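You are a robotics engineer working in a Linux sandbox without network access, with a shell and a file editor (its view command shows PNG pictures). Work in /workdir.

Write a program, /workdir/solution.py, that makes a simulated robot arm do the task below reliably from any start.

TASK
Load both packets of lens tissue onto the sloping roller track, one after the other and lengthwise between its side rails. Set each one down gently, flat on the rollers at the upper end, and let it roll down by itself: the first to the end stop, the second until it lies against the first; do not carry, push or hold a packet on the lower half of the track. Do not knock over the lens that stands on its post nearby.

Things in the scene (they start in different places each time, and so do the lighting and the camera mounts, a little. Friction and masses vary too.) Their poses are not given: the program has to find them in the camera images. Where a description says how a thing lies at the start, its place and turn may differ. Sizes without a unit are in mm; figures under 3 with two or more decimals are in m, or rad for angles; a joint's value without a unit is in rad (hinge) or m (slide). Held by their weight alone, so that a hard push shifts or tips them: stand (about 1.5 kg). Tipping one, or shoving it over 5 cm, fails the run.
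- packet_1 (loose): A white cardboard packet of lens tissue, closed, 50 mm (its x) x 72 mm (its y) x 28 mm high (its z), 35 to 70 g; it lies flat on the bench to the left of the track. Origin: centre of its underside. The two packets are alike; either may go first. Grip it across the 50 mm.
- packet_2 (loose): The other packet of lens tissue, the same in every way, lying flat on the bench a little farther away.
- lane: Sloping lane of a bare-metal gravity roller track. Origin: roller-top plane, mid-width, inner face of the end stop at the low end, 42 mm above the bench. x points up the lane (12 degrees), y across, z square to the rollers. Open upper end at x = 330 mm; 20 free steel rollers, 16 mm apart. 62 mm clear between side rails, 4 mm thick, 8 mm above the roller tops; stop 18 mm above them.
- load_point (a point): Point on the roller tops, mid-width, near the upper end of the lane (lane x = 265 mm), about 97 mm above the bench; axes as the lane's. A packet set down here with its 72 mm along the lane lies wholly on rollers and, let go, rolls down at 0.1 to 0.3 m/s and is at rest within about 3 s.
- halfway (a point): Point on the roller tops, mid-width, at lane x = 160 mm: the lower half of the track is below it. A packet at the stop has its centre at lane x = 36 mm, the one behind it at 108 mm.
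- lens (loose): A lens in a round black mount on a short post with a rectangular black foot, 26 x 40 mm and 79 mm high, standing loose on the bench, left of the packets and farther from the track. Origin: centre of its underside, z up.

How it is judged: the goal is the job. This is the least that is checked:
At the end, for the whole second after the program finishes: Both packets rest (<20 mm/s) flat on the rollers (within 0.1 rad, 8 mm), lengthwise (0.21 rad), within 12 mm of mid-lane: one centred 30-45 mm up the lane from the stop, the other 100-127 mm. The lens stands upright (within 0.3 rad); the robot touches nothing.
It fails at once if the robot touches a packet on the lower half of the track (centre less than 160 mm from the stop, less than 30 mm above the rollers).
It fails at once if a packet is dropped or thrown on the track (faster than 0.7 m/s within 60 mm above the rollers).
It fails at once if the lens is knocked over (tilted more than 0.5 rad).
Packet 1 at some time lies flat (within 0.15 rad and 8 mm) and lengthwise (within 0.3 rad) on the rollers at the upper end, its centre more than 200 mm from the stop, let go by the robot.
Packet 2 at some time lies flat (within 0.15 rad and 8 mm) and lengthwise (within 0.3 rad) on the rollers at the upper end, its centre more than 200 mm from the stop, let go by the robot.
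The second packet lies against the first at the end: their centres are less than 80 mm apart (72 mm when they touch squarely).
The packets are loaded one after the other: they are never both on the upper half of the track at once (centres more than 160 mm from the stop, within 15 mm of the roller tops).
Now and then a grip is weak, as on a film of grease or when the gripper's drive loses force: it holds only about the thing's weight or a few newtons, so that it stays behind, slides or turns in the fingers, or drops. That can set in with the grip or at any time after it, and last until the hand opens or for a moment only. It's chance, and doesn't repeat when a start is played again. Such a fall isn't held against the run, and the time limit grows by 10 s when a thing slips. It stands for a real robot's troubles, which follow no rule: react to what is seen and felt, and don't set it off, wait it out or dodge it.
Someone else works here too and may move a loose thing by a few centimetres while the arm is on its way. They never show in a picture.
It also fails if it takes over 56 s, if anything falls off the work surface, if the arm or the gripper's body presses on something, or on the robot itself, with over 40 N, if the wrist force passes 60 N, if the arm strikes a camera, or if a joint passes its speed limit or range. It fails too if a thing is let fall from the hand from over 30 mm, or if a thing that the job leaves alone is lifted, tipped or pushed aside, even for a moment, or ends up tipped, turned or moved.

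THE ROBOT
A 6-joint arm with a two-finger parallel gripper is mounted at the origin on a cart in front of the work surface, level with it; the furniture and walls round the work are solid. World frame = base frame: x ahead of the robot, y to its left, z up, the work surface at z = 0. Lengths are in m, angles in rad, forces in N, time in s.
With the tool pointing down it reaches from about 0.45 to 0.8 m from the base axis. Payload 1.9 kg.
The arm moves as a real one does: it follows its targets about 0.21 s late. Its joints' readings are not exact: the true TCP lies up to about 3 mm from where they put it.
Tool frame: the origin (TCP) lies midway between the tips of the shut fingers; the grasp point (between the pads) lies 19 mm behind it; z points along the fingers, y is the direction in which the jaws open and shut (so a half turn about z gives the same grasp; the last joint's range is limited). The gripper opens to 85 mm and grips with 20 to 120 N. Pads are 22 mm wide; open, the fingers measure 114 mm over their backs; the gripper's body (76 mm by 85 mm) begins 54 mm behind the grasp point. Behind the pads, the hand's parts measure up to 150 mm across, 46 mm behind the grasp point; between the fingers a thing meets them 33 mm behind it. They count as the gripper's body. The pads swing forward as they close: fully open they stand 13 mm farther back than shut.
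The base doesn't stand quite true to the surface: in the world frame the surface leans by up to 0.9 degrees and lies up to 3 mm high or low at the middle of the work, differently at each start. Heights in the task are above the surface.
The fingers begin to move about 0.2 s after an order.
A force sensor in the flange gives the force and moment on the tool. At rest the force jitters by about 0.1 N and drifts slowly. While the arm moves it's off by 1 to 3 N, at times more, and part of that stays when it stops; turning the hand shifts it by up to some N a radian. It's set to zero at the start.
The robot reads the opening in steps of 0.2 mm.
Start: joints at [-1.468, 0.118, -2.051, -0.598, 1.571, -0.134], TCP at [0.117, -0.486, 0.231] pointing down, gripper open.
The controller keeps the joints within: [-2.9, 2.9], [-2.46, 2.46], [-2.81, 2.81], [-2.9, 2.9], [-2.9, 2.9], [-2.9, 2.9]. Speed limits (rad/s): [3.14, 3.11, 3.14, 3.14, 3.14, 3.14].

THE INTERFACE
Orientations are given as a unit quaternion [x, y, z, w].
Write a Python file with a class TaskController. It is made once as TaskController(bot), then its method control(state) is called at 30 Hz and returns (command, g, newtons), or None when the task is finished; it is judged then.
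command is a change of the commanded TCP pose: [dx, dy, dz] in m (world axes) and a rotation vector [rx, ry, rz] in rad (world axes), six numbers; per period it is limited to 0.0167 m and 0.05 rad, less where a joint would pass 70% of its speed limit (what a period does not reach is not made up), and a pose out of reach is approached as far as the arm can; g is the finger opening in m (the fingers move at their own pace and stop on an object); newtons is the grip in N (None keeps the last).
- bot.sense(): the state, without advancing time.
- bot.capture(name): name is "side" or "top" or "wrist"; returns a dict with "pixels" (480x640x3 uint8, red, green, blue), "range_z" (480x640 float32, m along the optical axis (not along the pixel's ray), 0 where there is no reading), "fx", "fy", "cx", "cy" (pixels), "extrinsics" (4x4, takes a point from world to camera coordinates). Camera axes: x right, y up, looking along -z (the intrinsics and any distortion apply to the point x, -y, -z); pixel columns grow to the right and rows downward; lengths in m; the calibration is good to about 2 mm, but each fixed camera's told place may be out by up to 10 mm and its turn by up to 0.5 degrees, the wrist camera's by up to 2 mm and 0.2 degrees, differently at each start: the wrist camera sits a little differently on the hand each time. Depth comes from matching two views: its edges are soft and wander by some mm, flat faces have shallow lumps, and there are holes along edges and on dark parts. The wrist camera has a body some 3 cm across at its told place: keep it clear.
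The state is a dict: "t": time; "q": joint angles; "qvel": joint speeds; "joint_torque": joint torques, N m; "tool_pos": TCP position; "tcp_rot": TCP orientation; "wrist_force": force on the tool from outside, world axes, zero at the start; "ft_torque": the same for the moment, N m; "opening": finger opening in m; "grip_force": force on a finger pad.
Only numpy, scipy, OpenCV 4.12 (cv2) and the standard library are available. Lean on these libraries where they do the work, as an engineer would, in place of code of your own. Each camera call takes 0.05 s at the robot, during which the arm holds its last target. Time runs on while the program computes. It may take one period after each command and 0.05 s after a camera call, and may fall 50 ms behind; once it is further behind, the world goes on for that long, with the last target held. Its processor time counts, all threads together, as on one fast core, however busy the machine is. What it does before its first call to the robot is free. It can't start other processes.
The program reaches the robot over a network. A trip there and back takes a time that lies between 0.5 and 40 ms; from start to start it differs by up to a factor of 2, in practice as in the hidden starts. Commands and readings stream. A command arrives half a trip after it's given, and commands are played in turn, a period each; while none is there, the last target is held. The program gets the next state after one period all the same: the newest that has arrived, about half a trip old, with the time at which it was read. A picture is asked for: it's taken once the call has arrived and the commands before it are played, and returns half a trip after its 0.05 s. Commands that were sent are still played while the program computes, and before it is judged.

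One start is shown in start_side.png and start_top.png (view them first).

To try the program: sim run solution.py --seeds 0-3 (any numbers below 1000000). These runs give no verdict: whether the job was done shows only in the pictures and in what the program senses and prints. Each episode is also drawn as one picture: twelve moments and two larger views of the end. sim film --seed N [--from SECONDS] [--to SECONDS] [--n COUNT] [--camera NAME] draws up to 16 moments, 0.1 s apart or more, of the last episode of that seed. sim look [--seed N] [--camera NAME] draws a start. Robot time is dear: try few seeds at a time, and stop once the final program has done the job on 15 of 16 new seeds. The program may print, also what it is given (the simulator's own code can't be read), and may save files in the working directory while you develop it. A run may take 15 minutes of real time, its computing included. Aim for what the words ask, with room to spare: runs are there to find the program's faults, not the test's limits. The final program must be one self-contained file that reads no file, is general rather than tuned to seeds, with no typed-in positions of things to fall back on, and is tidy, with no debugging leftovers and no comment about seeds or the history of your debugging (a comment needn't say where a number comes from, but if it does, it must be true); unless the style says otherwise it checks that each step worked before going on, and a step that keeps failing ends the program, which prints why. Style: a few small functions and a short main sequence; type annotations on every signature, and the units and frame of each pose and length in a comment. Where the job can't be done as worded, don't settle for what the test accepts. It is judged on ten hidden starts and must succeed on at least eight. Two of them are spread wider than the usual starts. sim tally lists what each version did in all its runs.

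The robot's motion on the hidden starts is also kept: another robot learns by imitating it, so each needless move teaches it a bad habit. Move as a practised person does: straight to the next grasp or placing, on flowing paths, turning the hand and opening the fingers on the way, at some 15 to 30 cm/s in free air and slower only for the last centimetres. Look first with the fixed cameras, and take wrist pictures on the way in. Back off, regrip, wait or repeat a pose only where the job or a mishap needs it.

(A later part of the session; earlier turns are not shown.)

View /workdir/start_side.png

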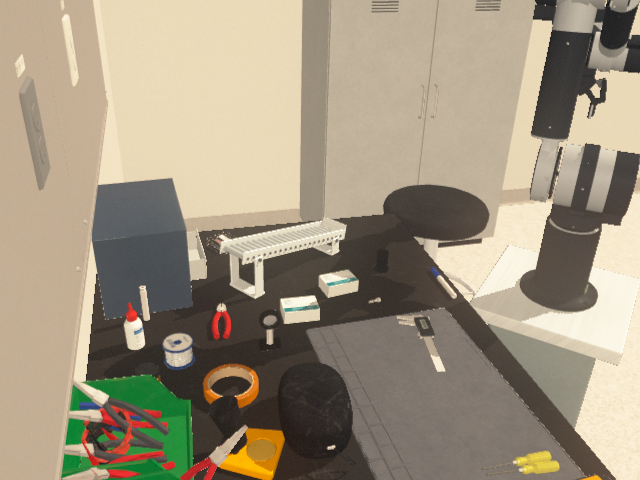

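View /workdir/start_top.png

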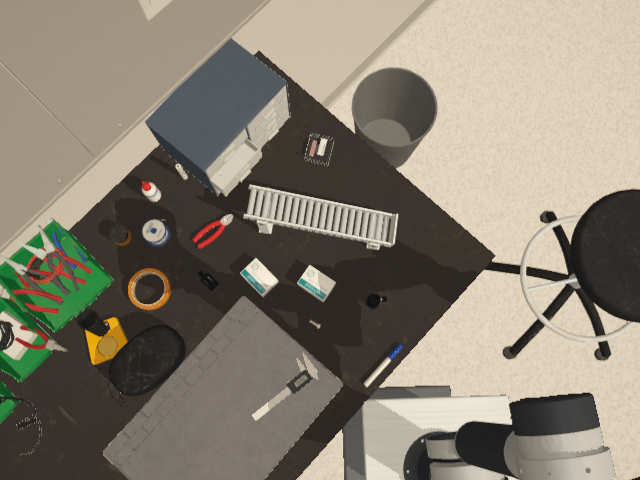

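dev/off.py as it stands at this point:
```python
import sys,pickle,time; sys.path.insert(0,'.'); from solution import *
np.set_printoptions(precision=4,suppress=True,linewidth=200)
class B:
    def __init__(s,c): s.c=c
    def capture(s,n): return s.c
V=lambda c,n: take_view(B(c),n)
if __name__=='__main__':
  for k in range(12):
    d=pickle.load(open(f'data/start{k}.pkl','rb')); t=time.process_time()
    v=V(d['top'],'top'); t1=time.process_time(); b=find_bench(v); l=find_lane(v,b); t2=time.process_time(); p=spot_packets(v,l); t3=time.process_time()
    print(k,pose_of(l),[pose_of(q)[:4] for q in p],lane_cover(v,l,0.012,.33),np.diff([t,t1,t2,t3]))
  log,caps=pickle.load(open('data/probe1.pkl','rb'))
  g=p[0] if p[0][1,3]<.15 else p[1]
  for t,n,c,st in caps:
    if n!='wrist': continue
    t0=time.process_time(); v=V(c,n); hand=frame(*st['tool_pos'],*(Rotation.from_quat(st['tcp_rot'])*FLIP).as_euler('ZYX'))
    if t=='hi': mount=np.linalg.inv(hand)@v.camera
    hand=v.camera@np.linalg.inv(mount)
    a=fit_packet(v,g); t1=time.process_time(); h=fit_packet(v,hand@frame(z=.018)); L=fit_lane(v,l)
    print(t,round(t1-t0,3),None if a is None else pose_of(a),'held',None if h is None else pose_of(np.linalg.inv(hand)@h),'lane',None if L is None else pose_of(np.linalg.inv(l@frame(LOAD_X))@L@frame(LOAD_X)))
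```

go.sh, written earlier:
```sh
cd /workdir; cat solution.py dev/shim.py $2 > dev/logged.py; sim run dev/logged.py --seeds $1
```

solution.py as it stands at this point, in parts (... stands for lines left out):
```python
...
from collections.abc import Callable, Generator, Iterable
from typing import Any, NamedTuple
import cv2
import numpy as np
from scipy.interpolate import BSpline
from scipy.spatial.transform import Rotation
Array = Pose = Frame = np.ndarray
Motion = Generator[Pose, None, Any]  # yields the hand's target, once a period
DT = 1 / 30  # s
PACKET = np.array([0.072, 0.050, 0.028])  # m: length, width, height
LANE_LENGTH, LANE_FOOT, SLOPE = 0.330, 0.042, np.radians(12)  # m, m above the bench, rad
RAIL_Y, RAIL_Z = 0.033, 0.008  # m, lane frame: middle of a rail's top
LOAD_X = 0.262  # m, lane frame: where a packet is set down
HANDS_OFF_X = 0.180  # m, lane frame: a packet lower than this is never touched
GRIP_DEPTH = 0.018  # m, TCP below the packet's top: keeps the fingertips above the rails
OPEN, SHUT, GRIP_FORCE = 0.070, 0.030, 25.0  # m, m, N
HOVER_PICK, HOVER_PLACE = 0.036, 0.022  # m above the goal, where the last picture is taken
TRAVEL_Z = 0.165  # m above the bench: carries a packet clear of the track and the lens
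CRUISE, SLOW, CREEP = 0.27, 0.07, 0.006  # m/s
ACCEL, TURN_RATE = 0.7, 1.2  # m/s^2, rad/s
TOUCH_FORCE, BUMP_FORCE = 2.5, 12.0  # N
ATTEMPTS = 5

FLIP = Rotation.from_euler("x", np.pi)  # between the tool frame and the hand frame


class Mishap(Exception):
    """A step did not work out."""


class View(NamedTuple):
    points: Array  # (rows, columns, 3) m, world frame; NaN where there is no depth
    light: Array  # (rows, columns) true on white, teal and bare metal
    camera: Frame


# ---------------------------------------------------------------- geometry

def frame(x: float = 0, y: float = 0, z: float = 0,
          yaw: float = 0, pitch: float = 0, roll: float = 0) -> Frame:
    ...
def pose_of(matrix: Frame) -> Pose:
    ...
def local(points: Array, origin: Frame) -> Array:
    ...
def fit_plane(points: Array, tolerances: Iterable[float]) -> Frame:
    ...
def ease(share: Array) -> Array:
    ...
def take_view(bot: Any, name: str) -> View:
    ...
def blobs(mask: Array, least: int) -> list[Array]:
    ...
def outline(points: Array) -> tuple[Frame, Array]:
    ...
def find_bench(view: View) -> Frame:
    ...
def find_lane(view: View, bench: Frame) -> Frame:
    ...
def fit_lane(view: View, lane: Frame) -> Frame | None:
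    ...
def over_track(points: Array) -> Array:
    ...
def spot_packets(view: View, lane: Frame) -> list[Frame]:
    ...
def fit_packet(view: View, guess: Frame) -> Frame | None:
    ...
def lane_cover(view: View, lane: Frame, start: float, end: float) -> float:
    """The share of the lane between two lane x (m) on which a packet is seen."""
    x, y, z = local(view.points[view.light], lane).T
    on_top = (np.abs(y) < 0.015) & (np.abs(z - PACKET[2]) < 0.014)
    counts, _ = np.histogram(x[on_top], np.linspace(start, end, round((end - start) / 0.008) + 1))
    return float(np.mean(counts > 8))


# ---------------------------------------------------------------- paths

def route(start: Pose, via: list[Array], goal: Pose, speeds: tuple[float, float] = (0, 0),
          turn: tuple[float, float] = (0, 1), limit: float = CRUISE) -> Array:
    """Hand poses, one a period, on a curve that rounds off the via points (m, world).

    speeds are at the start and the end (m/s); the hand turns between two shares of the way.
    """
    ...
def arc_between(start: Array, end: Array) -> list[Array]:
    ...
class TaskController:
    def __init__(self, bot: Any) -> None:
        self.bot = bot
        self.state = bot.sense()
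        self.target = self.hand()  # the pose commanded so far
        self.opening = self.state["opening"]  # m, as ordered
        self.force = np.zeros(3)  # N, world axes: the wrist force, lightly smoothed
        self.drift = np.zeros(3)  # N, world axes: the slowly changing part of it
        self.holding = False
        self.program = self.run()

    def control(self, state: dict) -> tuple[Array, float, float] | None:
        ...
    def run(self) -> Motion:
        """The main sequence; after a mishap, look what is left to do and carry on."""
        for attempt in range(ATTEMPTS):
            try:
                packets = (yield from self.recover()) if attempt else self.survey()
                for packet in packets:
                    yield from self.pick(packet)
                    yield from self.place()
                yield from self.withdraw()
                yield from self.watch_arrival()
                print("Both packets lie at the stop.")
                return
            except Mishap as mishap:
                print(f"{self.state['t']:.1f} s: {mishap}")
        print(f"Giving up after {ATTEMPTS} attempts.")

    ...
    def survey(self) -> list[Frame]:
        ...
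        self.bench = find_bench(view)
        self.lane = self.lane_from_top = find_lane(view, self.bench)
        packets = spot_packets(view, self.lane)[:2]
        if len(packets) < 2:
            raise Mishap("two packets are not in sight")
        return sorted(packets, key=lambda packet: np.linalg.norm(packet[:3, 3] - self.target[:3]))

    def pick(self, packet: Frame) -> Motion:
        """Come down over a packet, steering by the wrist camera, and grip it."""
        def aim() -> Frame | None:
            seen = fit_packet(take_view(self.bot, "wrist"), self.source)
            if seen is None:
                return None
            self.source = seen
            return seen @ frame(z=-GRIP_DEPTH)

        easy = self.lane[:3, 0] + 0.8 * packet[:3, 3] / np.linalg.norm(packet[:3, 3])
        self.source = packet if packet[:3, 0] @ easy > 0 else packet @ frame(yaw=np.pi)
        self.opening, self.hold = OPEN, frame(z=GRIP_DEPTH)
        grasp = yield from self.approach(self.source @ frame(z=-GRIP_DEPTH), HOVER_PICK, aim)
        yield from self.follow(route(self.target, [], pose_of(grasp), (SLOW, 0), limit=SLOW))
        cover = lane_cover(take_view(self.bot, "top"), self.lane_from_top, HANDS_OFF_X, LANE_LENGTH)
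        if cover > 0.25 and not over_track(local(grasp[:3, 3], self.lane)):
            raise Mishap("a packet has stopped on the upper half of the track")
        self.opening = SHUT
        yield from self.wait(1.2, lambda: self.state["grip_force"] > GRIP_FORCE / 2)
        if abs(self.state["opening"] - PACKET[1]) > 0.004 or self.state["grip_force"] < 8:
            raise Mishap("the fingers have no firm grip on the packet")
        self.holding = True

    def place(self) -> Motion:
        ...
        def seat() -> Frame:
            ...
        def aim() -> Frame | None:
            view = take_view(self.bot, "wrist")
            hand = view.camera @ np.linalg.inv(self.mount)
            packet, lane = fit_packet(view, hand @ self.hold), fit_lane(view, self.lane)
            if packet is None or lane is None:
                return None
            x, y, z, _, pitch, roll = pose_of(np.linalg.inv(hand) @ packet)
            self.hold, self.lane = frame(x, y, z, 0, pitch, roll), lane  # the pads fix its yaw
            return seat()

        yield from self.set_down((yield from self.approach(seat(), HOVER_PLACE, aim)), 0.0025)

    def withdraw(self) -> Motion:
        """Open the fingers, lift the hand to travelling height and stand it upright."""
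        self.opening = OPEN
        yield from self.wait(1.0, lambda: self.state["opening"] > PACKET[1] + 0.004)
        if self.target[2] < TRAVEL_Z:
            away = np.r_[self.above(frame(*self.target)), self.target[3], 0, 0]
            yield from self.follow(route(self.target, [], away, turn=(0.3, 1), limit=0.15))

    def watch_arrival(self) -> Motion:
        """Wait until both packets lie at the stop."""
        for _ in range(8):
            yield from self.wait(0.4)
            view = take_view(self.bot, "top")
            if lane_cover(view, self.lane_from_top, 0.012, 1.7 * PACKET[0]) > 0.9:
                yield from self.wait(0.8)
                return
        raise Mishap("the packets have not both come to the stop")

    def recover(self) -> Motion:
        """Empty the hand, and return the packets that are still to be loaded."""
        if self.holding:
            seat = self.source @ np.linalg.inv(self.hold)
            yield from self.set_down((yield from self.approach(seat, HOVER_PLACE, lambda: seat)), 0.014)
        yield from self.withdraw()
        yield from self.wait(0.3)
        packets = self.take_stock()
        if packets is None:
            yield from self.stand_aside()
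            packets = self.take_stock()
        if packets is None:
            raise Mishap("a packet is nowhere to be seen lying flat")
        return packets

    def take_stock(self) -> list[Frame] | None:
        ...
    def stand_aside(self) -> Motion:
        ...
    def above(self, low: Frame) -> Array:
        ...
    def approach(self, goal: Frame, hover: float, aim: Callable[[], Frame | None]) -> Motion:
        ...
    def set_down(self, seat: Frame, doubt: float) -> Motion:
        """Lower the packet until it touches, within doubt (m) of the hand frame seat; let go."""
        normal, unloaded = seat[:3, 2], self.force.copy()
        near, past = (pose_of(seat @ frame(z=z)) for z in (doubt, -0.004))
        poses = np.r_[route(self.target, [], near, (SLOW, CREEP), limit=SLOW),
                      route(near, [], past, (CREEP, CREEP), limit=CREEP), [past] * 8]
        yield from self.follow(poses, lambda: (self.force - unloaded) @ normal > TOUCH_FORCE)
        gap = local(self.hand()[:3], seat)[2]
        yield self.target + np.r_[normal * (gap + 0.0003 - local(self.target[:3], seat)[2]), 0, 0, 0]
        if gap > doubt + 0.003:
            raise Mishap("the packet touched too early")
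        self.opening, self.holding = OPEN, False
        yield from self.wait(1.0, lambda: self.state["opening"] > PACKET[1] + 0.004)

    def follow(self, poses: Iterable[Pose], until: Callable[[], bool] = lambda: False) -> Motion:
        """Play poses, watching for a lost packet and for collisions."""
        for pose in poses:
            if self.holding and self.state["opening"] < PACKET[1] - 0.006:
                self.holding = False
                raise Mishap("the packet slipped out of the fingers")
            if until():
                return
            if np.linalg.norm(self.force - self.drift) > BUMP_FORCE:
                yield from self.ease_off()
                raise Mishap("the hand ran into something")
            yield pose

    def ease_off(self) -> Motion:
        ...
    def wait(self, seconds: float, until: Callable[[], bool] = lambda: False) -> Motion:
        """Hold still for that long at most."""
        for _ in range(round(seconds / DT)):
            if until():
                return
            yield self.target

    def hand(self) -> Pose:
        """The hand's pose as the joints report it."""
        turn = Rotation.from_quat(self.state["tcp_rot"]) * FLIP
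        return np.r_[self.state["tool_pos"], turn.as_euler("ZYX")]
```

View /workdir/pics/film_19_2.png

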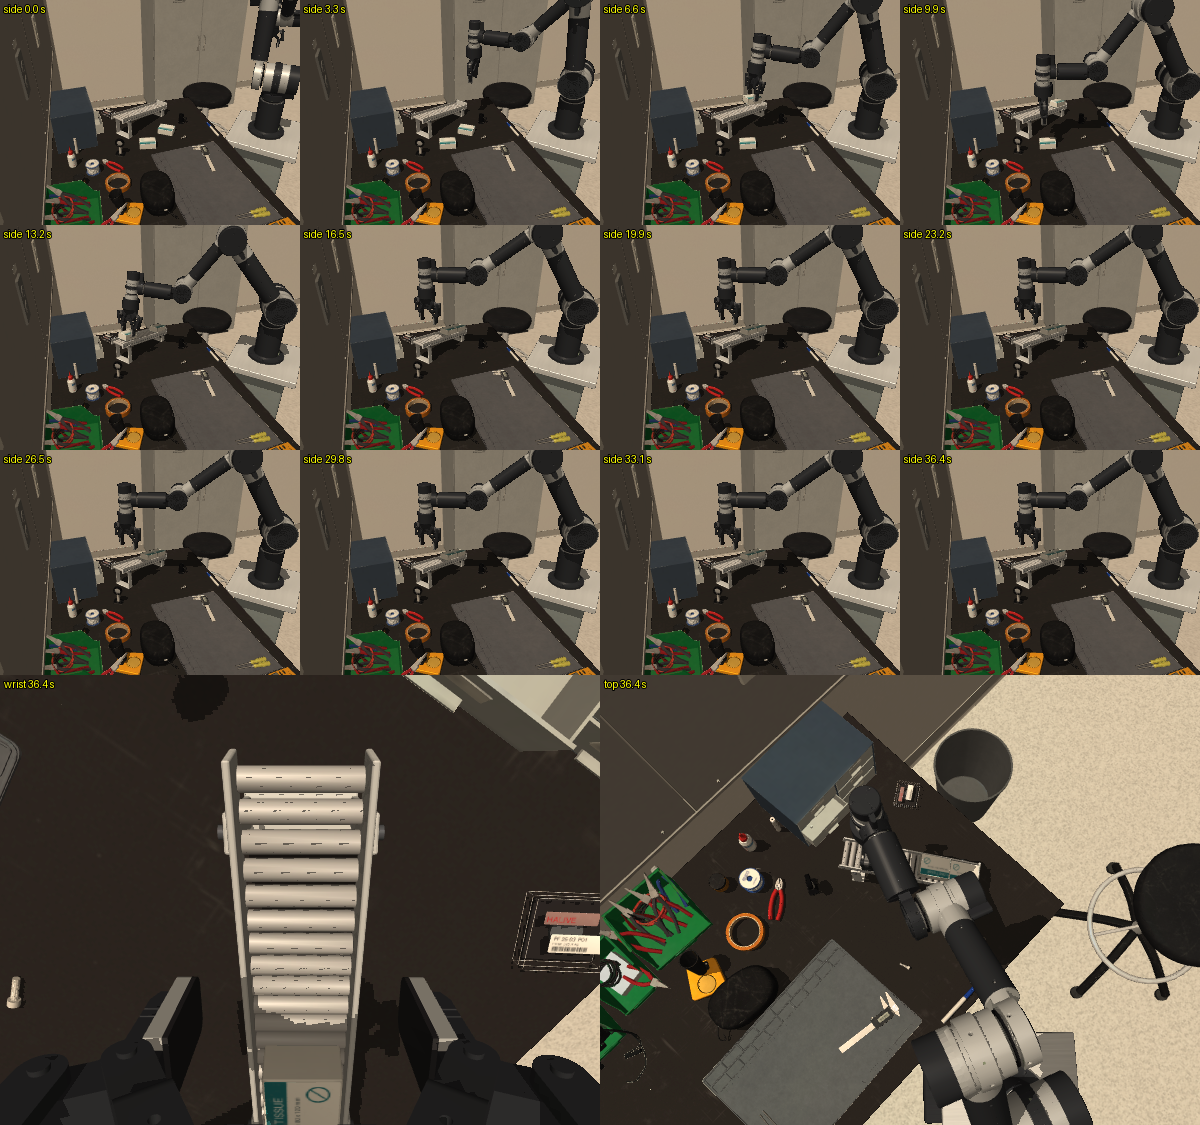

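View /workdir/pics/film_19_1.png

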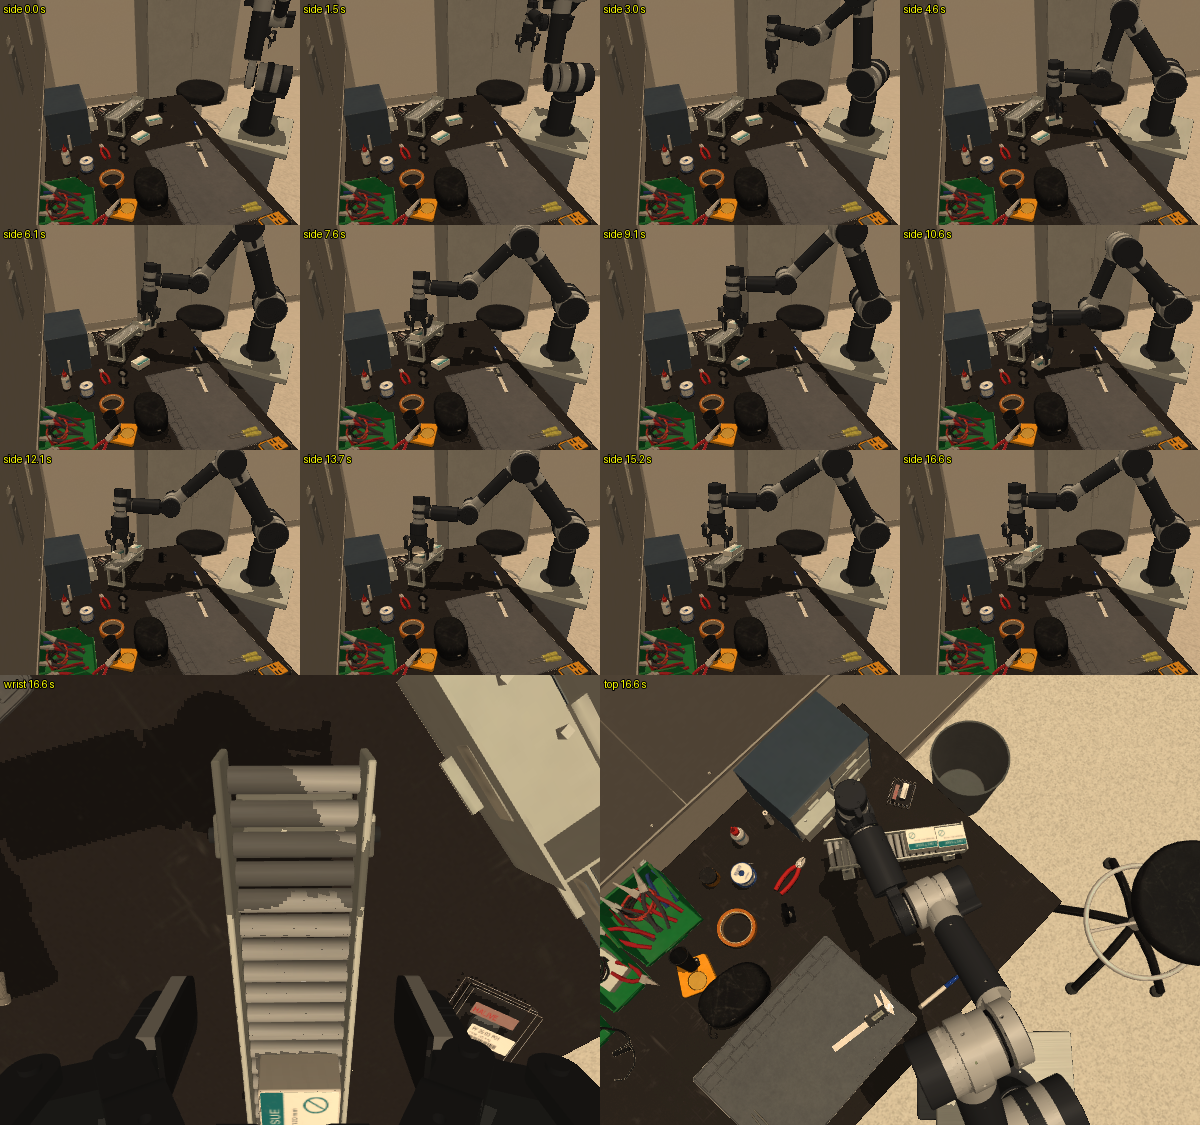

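```bash
cd /workdir; python3 - <<'E'
s=open('solution.py').read()
def rep(a,b):
    global s
    assert s.count(a)==1,(s.count(a),a); s=s.replace(a,b)
rep('''ATTEMPTS = 5
''','''ATTEMPTS = 5

# Boxes round the open hand (m, hand frame): middle x, half length, half width, lowest z.
HAND_BOXES = [(0, 0.012, 0.051, 0.003),  # fingers
              (0, 0.015, 0.062, 0.040),  # finger links
              (0, 0.018, 0.075, 0.058),  # knuckles
              (0, 0.038, 0.043, 0.073),  # body
              (0.080, 0.018, 0.018, 0.125)]  # camera
# Grips in order of preference: shift along the packet (m), lean of the hand (rad).
GRIPS = [(0, 0), (0.012, 0), (-0.012, 0), (0.014, 0.25), (-0.014, -0.25)]
''')
rep('''# ---------------------------------------------------------------- paths
''','''def queue_end(view: View, lane: Frame) -> float | None:
    """Lane x (m) of the uppermost packet's rear edge, from a wrist view of the upper end."""
    x, y, z = local(view.points[view.light], lane).T
    on_lane = x < LANE_LENGTH + 0.025
    packet = x[on_lane & (np.abs(y) < 0.015) & (np.abs(z - PACKET[2]) < 0.003)]
    rails = [x[on_lane & (np.hypot(y - rail, z - RAIL_Z) < 0.004)] for rail in (-RAIL_Y, RAIL_Y)]
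    if min(len(part) for part in (packet, *rails)) < 30:
        return None
    lane_end = min(np.percentile(rail, 99.5) for rail in rails)
    return float(np.percentile(packet, 98) + LANE_LENGTH - lane_end)


def hand_gap(points: Array, hand: Frame) -> Array:
    """How far (m) world points (..., 3) lie outside the open hand or the space above it."""
    x, y, z = np.moveaxis(local(points, hand), -1, 0)
    return np.min([np.maximum(np.maximum(np.abs(x - middle) - length, np.abs(y) - width), low - z)
                   for middle, length, width, low in HAND_BOXES], axis=0)


def obstacles(view: View, hand: Frame, packet: Frame) -> Array:
    """World points (n, 3) of what stands round a packet, in a wrist view from that hand frame."""
    x, y, z = np.moveaxis(local(view.points, packet), -1, 0)
    own = cv2.dilate((hand_gap(view.points, hand) < 0.004).astype(np.uint8), np.ones((7, 7)))
    depth = np.nan_to_num(-local(view.points, view.camera)[..., 2], nan=1.0)
    smeared = depth - cv2.erode(depth, np.ones((3, 3))) > 0.005
    beside = (np.abs(x) > PACKET[0] / 2 + 0.006) | (np.abs(y) > PACKET[1] / 2 + 0.006)
    return view.points[beside & (np.hypot(x, y) < 0.14) & (z > -0.016) & (own == 0) & ~smeared]


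def choose_grasp(packet: Frame, around: Array) -> Frame:
    """The hand frame of the plainest grip that keeps clear of the points around (n, 3)."""
    options = []
    for shift, lean in GRIPS:
        grasp = packet @ frame(shift, z=0.011 * abs(lean) - GRIP_DEPTH, pitch=lean)
        gaps = np.sort(hand_gap(around, grasp))
        room = gaps[10] if len(gaps) > 10 else np.inf  # m; a few stray points don't count
        if room > 0.005:
            return grasp
        options.append((room, grasp))
    room, grasp = max(options, key=lambda option: option[0])
    if room < -0.004:
        raise Mishap("there is no room for the hand beside the packet")
    return grasp


# ---------------------------------------------------------------- paths
''')
a=s.index("    def pick(self"); b=s.index("        yield from self.follow(route(self.target, [], pose_of(grasp)")
s=s[:a]+'''    def pick(self, packet: Frame) -> Motion:
        """Come down over a packet, steering by the wrist camera, and grip it."""
        around = []

        def aim() -> Frame | None:
            view, hand = self.wrist_view()
            seen = fit_packet(view, self.source)
            if seen is None:
                return None
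            self.source = seen
            around.append(obstacles(view, hand, seen))
            return choose_grasp(seen, np.vstack(around[-2:]))

        easy = self.lane[:3, 0] + 0.8 * packet[:3, 3] / np.linalg.norm(packet[:3, 3])
        self.source = packet if packet[:3, 0] @ easy > 0 else packet @ frame(yaw=np.pi)
        self.opening = OPEN
        grasp = yield from self.approach(self.source @ frame(z=-GRIP_DEPTH), HOVER_PICK, aim)
'''+s[b:]
rep("        self.holding = True\n","        self.holding, self.hold = True, np.linalg.inv(grasp) @ self.source\n")
rep('''            view = take_view(self.bot, "wrist")
            hand = view.camera @ np.linalg.inv(self.mount)
''','''            view, hand = self.wrist_view()
''')
rep('''    def hand(self)''','''    def wrist_view(self) -> tuple[View, Frame]:
        """A wrist picture, and the hand's frame at the moment it was taken."""
        view = take_view(self.bot, "wrist")
        return view, view.camera @ np.linalg.inv(self.mount)

    def hand(self)''')
a=s.index("    def watch_arrival"); b=s.index("    def recover")
s=s[:a]+'''    def watch_arrival(self) -> Motion:
        """Wait until the row of packets is two long and has stopped moving."""
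        ends = [np.inf]
        for _ in range(12):
            yield from self.wait(0.25)
            ends.append(queue_end(self.wrist_view()[0], self.lane) or np.inf)
            if abs(ends[-1] - 2 * PACKET[0]) < 0.008 and abs(ends[-1] - ends[-2]) < 0.001:
                return
        raise Mishap("the packets have not both come to the stop")

'''+s[b:]
open('solution.py','w').write(s)
E
cat > dev/off2.py <<'E'
import sys,glob; sys.path.insert(0,'dev'); from off import *
for r in sys.argv[1:]:
    cs=[pickle.load(open(f,'rb')) for f in sorted(glob.glob(f'data/run{int(r):03d}/c*.pkl'))]
    st=cs[0][2]; H=frame(*st['tool_pos'],*(Rotation.from_quat(st['tcp_rot'])*FLIP).as_euler('ZYX')); mount=np.linalg.inv(H)@V(cs[0][1],'wrist').camera
    v=V(cs[1][1],'top'); l=find_lane(v,find_bench(v)); ps=spot_packets(v,l)
    for i,(n,c,st) in enumerate(cs):
        if n!='wrist' or i==0: continue
        t=time.process_time(); v=V(c,n); h=v.camera@np.linalg.inv(mount)
        if st['opening']>.06:
            g=min(ps,key=lambda p:np.linalg.norm((p-h)[:2,3])); p=fit_packet(v,g)
            if p is None: print(r,i,'queue',queue_end(v,l)); continue
            if p[:3,0]@h[:3,0]<0: p=p@frame(yaw=np.pi)
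            o=obstacles(v,h,p); choose_grasp(p,o); dt=time.process_time()-t; gp=hand_gap(o,p@frame(z=-.018)); k=np.argsort(gp)
            print(r,i,'hand',local(h[:3,3],p),len(o),gp[k[[0,10,50]]] if len(o)>50 else '',local(o[k[10]],p) if len(o)>50 else '',round(dt,3))
        else:
            L=fit_lane(v,l); l=l if L is None else L
E
OMP_NUM_THREADS=1 python3 dev/off2.py 1 2 3
```

```text
1 2 hand [ 0.0178 -0.0634  0.136 ] 4366 [0.0235 0.0249 0.0284] [-0.0361 -0.0986  0.0151] 0.019
1 3 hand [ 0.0073 -0.0046  0.0534] 7689 [0.0151 0.0241 0.027 ] [-0.0394 -0.0984  0.0159] 0.019
1 7 hand [ 0.0266 -0.0357  0.1378] 3491 [0.0264 0.0279 0.0305] [ 0.1009 -0.0459  0.0905] 0.013
1 8 hand [ 0.0088 -0.0052  0.0554] 6125 [0.0235 0.0242 0.025 ] [ 0.102  -0.0422  0.0875] 0.013
1 21 queue 0.14583119750022888
1 31 queue 0.14600923657417297
1 41 queue 0.14587938785552979
1 51 queue 0.14550158381462097
2 2 hand [-0.0383 -0.0409  0.1235] 2687 [0.0253 0.0267 0.0293] [ 0.0447 -0.0989  0.0393] 0.014
2 3 hand [0.0002 0.0006 0.048 ] 7544 [0.0248 0.0254 0.0268] [ 0.0423 -0.1004  0.0292] 0.017
2 7 hand [ 0.0102 -0.0433  0.125 ] 3579 [0.0045 0.0059 0.0081] [ 0.0239 -0.08    0.067 ] 0.013
2 8 hand [ 0.0071 -0.0022  0.0476] 4055 [0.0033 0.0041 0.0053] [ 0.02   -0.0791  0.0389] 0.014
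3 2 hand [-0.0236 -0.0655  0.1325] 2018 [0.0297 0.0305 0.0322] [-0.0485 -0.091   0.0166] 0.011
3 3 hand [-0.0008 -0.0102  0.0518] 5957 [0.0337 0.0343 0.0353] [ 0.0712 -0.0773  0.0363] 0.012
3 7 hand [-0.0082 -0.0545  0.1285] 3997 [-0.0019  0.0054  0.0084] [ 0.0206 -0.0804  0.0641] 0.011
3 8 hand [-0.0023 -0.0085  0.0523] 5052 [0.0036 0.0044 0.0059] [ 0.0202 -0.0794  0.0585] 0.012
```

```bash
cd /workdir; python3 - <<'E'
s=open('solution.py').read()
def rep(a,b):
    global s
    assert s.count(a)==1,(s.count(a),a); s=s.replace(a,b)
rep("(0, 0.015, 0.062, 0.040)","(0, 0.015, 0.060, 0.036)")
rep("(0, 0.018, 0.075, 0.058)","(0, 0.018, 0.070, 0.048)")
rep('''# Grips in order of preference: shift along the packet (m), lean of the hand (rad).
GRIPS = [(0, 0), (0.012, 0), (-0.012, 0), (0.014, 0.25), (-0.014, -0.25)]
''','''# Grips in order of preference: shift along the packet (m), pitch and roll of the hand (rad).
GRIPS = [(0, 0, 0), (0.012, 0, 0), (-0.012, 0, 0), (0.014, 0.25, 0), (-0.014, -0.25, 0),
         (0, 0, 0.2), (0, 0, -0.2)]
''')
rep('''    for shift, lean in GRIPS:
        grasp = packet @ frame(shift, z=0.011 * abs(lean) - GRIP_DEPTH, pitch=lean)
''','''    for shift, pitch, roll in GRIPS:
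        depth = GRIP_DEPTH - 0.011 * abs(pitch)  # m: a pitched pad reaches lower with its corner
        grasp = packet @ frame(shift, 0, -depth, 0, pitch, roll)
''')
open('solution.py','w').write(s)
E
cat > dev/t_grips.py <<'E'
_T2=TaskController
class TaskController(_T2):
    n=0
    def pick(s,p):
        GRIPS[:]=[[(0.014,0.25,0)],[(0,0,0.2)]][min(s.n,1)]; s.n+=1
        yield from super().pick(p); print('  gripped',s.state['t'],(s.force-s.drift).round(1))
E
sh dev/go.sh 4 dev/t_grips.py
```

```text
seed 4: ran (16.12 s, 0.24 s of it while the program computed)
  peaks (forces smoothed over 0.04 s; joint_speed as a share of its limit): {'wrist_N': 7.12, 'joint_speed': 0.44}
  printed:
    log /workdir/data/run004
      3.43 aim pick shift [21.4  2.2  9.7] [ 2.2 14.1 -0.4] hold  
      3.91 aim pick shift [-0.3  0.4 -0. ] [ 0.2 -0.3  0.6] hold  
      gripped 5.0083 [-0.5  0.3  3.9]
      6.31 aim place shift [-0.8 -0.3  5.8] [ 1.1 -0.4  0.2] hold [-17.6  -0.6   9.8] [-13.9  -0.4]
      6.78 aim place shift [ 0.8 -0.2  0.2] [-0.1 -0.  -0.1] hold [-17.5  -0.6   9.8] [-13.9  -0.3]
      8.24 set down gap 0.3 peak 6.8
      9.18 aim pick shift [ 5.4 -1.8  8.8] [ 1.5 -0.2 11.2] hold  
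      9.64 aim pick shift [ 0.2  0.5 -0.1] [ 0.1 -0.1 -0. ] hold  
      gripped 10.7167 [ 0.5 -0.9  3.7]
      11.68 aim None
      12.15 aim place shift [-1.3 -0.4  1.9] [ 0.1 -0.2 -0.1] hold [ 0.3  1.6 16.3] [  0.2 -11.4]
      13.52 set down gap 1.0 peak 6.8
    Both packets lie at the stop.
seed 4 drawn, picture: /workdir/pics/film_20_4.png
1 run
```

```bash
cd /workdir; python3 - <<'E'
s=open('solution.py').read()
def rep(a,b):
    global s
    assert s.count(a)==1,(s.count(a),a); s=s.replace(a,b)
rep("(0, 0, 0.2), (0, 0, -0.2)]","(0, 0, 0.15), (0, 0, -0.15)]")
rep("depth = GRIP_DEPTH - 0.011 * abs(pitch)  # m: a pitched pad reaches lower with its corner","depth = GRIP_DEPTH - 0.011 * abs(pitch) - 0.02 * abs(roll)  # a leaning pad reaches lower")
open('solution.py','w').write(s)
E
cat > dev/t_rec.py <<'E'
_T2=TaskController; _fl=fit_lane
class TaskController(_T2):
    n=0; loose=0
    def control(s,st):
        r=super().control(st)
        if r is not None and s.loose>0: s.loose-=1; r=(r[0],0.056,r[2])
        return r
    def place(s):
        global fit_lane
        s.n+=1; print('  place',s.n,s.state['t'])
        if s.n==1: s.loose=12
        fit_lane=(lambda *a:None) if s.n==2 else _fl
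        yield from super().place()
    def approach(s,goal,hover,aim):
        if s.n==3 and s.holding:
            off=frame(z=0.008,yaw=-0.7)
            def a():
                g=aim(); return None if g is None else g@off
            return (yield from super().approach(goal@off,hover,a))
        return (yield from super().approach(goal,hover,aim))
    def take_stock(s):
        r=super().take_stock(); print('  stock',s.state['t'],None if r is None else [pose_of(p).round(3) for p in r]); return r
E
sh dev/go.sh 5 dev/t_rec.py
```

```text
seed 5: ran (46.58 s, 0.23 s of it while the program computed)
  peaks (forces smoothed over 0.04 s; joint_speed as a share of its limit): {'wrist_N': 7.0, 'joint_speed': 0.48}
  printed:
    log /workdir/data/run005
      3.65 aim pick shift [0.8 0.6 5.2] [ 3.  -0.2 -0.1] hold  
      4.12 aim pick shift [-0.2  0.2  0.6] [ 0.1 -0.  -0.1] hold  
      place 1 5.2167
    6.0 s: the packet slipped out of the fingers
      stock 7.25 [array([0.411, 0.207, 0.025, 0.243, 0.   , 0.015]), array([ 0.404,  0.367,  0.027,  0.76 , -0.007,  0.013])]
      7.82 aim pick shift [2.4 1.5 0.2] [ 0.1 -0.  -0.2] hold  
      8.28 aim pick shift [ 0.1 -0.6  0.6] [ 0.1 -0.1  0. ] hold  
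      place 2 9.3833
      10.82 aim None
      11.28 aim None
      11.48 aim None
      11.68 aim None
      11.88 aim None
    12.1 s: the wrist camera gives no steady fix on the goal
      13.52 aim place shift [0. 0. 0.] [0. 0. 0.] hold [ 0.  0. 18.] [0. 0.]
      13.92 aim place shift [0. 0. 0.] [0. 0. 0.] hold [ 0.  0. 18.] [0. 0.]
      16.88 set down gap 1.0 peak 8.4
      stock 18.4167 [array([ 0.412,  0.206,  0.025,  0.239, -0.   ,  0.015]), array([ 0.405,  0.368,  0.027,  0.745, -0.007,  0.013])]
      18.88 aim pick shift [2.1 1.  0.2] [ 1.7 -0.5 -0.2] hold  
      19.35 aim pick shift [ 0.4 -0.5  0.5] [-2.3  0.3 -0.1] hold  
      place 3 20.45
      21.48 aim place shift [-4.6  0.7  1.3] [ 0.7 -0.2 -0.1] hold [-0.5 -0.5 17.2] [0.1 0. ]
      21.95 aim place shift [ 0.7 -0.3 -0.1] [ 0.1 -0.  -0. ] hold [-0.3 -0.9 17.2] [0.1 0. ]
      23.43 set down gap 0.5 peak 6.5
      24.36 aim pick shift [ 1.9 -1.9  0.4] [-1.6  0.  -0.1] hold  
      24.82 aim pick shift [0.2 0.1 0.3] [ 2.  -0.1 -0.2] hold  
      place 4 25.925
      26.99 aim place shift [-2.6 -0.5  0.4] [ 0.1 -0.  -0.1] hold [ 0.6 -0.7 17.3] [0. 0.]
      27.46 aim place shift [-0.1 -0.   0.1] [-0.1 -0.1  0.1] hold [ 0.6 -0.8 17.3] [ 0.1 -0. ]
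      28.89 set down gap 0.6 peak 6.3
    33.4 s: the packets have not both come to the stop
      stock 34.3917 None
      stock 36.6917 []
    40.8 s: the packets have not both come to the stop
      stock 41.125 []
    45.2 s: the packets have not both come to the stop
    Giving up after 5 attempts.
seed 5 drawn, picture: /workdir/pics/film_21_5.png
1 run
```

View /workdir/pics/film_21_5.png

```bash
cd /workdir; sim film --seed 5 --from 23 --to 31 --n 12 --camera top
```

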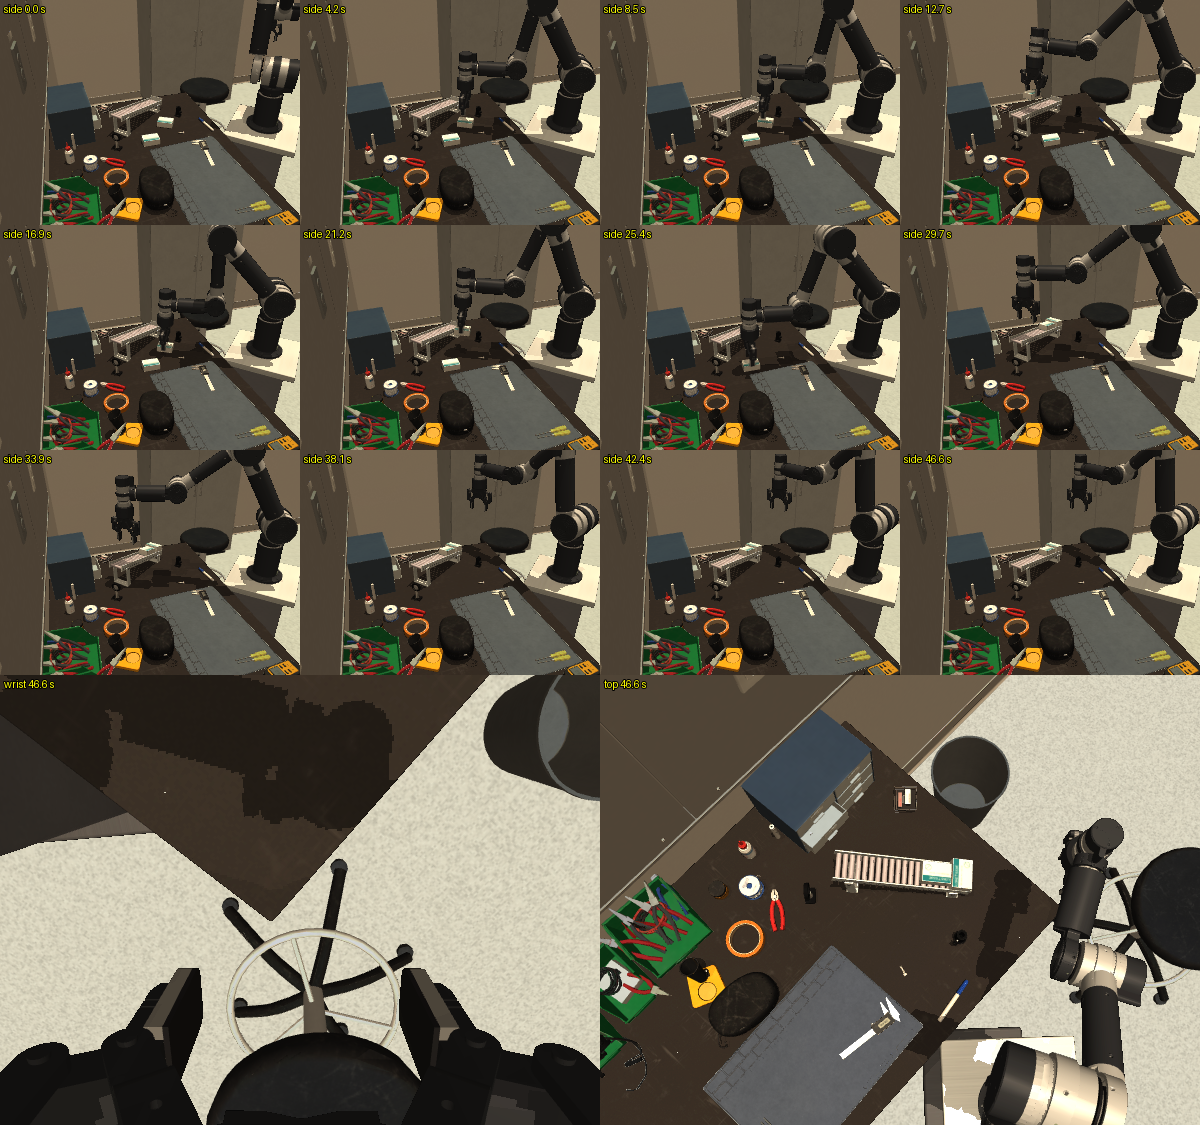

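```text
picture: /workdir/pics/part_1_5.png
```

```bash
cd /workdir; python3 - <<'E'
s=open('solution.py').read()
def rep(a,b):
    global s
    assert s.count(a)==1,(s.count(a),a); s=s.replace(a,b)
rep('''        for attempt in range(ATTEMPTS):
            try:
                packets = (yield from self.recover()) if attempt else self.survey()
''','''        for _ in range(ATTEMPTS):
            try:
                packets = self.survey() if self.lane is None else (yield from self.recover())
''')
rep('''                yield from self.withdraw()
                yield from self.watch_arrival()
                print("Both packets lie at the stop.")
                return
''','''                arrived = yield from self.watch_arrival()
                print("Both packets lie at the stop." if arrived else
                      "Giving up: the packets lie wrongly on the lower half, which is hands-off.")
                return
''')
rep('''        self.holding = False
        self.program''','''        self.holding = False
        self.lane: Frame | None = None
        self.program''')
a=s.index("    def withdraw"); b=s.index("    def recover")
s=s[:a]+'''    def watch_arrival(self) -> Motion:
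        """Look down the lane until the packets stop; return whether they lie end to end."""
        lookout = np.r_[self.above(self.lane @ frame(LOAD_X)), pose_of(self.lane)[3], 0, 0]
        yield from self.follow(route(self.target, [], lookout, turn=(0.3, 1), limit=0.2))
        ends = [np.inf]
        for _ in range(12):
            yield from self.wait(0.25)
            ends.append(queue_end(self.wrist_view()[0], self.lane) or 0.0)
            if abs(ends[-1] - 2 * PACKET[0]) < 0.008 and abs(ends[-1] - ends[-2]) < 0.001:
                return True
        if ends[-1] > HANDS_OFF_X + PACKET[0] / 2 or self.released < 2:
            raise Mishap("a packet has not come down to the stop")
        return False

'''+s[b:]
rep(" or self.released < 2","")
rep('''        yield from self.withdraw()
        yield from self.wait(0.3)
''','''        yield from self.let_go()
        if self.target[2] < TRAVEL_Z - 0.01:
            up = np.r_[self.above(frame(*self.target)), self.target[3], 0, 0]
            yield from self.follow(route(self.target, [], up, turn=(0.3, 1)))
        yield from self.wait(0.3)
''')
rep('''        self.opening, self.holding = OPEN, False
        yield from self.wait(1.0, lambda: self.state["opening"] > PACKET[1] + 0.004)
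''','''        yield from self.let_go()

    def let_go(self) -> Motion:
        """Open the fingers and wait until they are clear of the packet."""
        self.opening, self.holding = OPEN, False
        yield from self.wait(1.0, lambda: self.state["opening"] > PACKET[1] + 0.004)
''')
open('solution.py','w').write(s)
E
sh dev/go.sh 20-27 | grep -v "aim p\|drawn"
```

```text
seed 20: ran (16.19 s, 0.22 s of it while the program computed)
  peaks (forces smoothed over 0.04 s; joint_speed as a share of its limit): {'wrist_N': 7.03, 'joint_speed': 0.3}; upsets: ['lens was moved 26 mm at 4.0 s']
  printed:
    log /workdir/data/run009
      8.13 set down gap 1.0 peak 6.9
      13.54 set down gap 0.9 peak 7.6
    Both packets lie at the stop.
seed 21: ran (21.57 s, 0.2 s of it while the program computed)
  peaks (forces smoothed over 0.04 s; joint_speed as a share of its limit): {'wrist_N': 6.12, 'joint_speed': 0.4}
  printed:
    log /workdir/data/run006
    5.4 s: the hand ran into something
    6.8 s: the packet slipped out of the fingers
      13.47 set down gap 0.8 peak 6.3
      18.96 set down gap 0.9 peak 5.3
    Both packets lie at the stop.
seed 22: ran (16.99 s, 0.2 s of it while the program computed)
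  peaks (forces smoothed over 0.04 s; joint_speed as a share of its limit): {'wrist_N': 7.6, 'joint_speed': 0.47}
  printed:
    log /workdir/data/run008
      7.92 set down gap 1.1 peak 8.3
      14.37 set down gap -2.7 peak 6.0
    Both packets lie at the stop.
seed 23: ran (15.67 s, 0.2 s of it while the program computed)
  peaks (forces smoothed over 0.04 s; joint_speed as a share of its limit): {'wrist_N': 8.51, 'joint_speed': 0.36}; upsets: ['lens was moved 27 mm at 3.9 s']
  printed:
    log /workdir/data/run007
      7.78 set down gap 1.2 peak 6.2
      13.11 set down gap 1.1 peak 8.7
    Both packets lie at the stop.
seed 24: ran (16.77 s, 0.21 s of it while the program computed)
  peaks (forces smoothed over 0.04 s; joint_speed as a share of its limit): {'wrist_N': 5.77, 'joint_speed': 0.39}; upsets: ['lens was moved 35 mm at 9.2 s']
  printed:
    log /workdir/data/run010
      8.35 set down gap 0.7 peak 6.0
      13.90 set down gap -1.0 peak 10.5
    Both packets lie at the stop.
seed 25: ran (16.04 s, 0.22 s of it while the program computed)
  peaks (forces smoothed over 0.04 s; joint_speed as a share of its limit): {'wrist_N': 7.51, 'joint_speed': 0.29}
  printed:
    log /workdir/data/run011
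      8.06 set down gap 0.4 peak 6.0
      13.50 set down gap 0.4 peak 7.6
    Both packets lie at the stop.
seed 26: ran (17.02 s, 0.2 s of it while the program computed)
  peaks (forces smoothed over 0.04 s; joint_speed as a share of its limit): {'wrist_N': 6.12, 'joint_speed': 0.46}
  printed:
    log /workdir/data/run012
      8.47 set down gap 0.2 peak 6.9
      14.48 set down gap -2.9 peak 2.8
    Both packets lie at the stop.
seed 27: ran (16.51 s, 0.21 s of it while the program computed)
  peaks (forces smoothed over 0.04 s; joint_speed as a share of its limit): {'wrist_N': 7.11, 'joint_speed': 0.49}; upsets: ['lens was moved 32 mm at 3.6 s']
  printed:
    log /workdir/data/run013
      8.15 set down gap 0.7 peak 7.3
      13.90 set down gap 0.5 peak 6.8
    Both packets lie at the stop.
8 run
```

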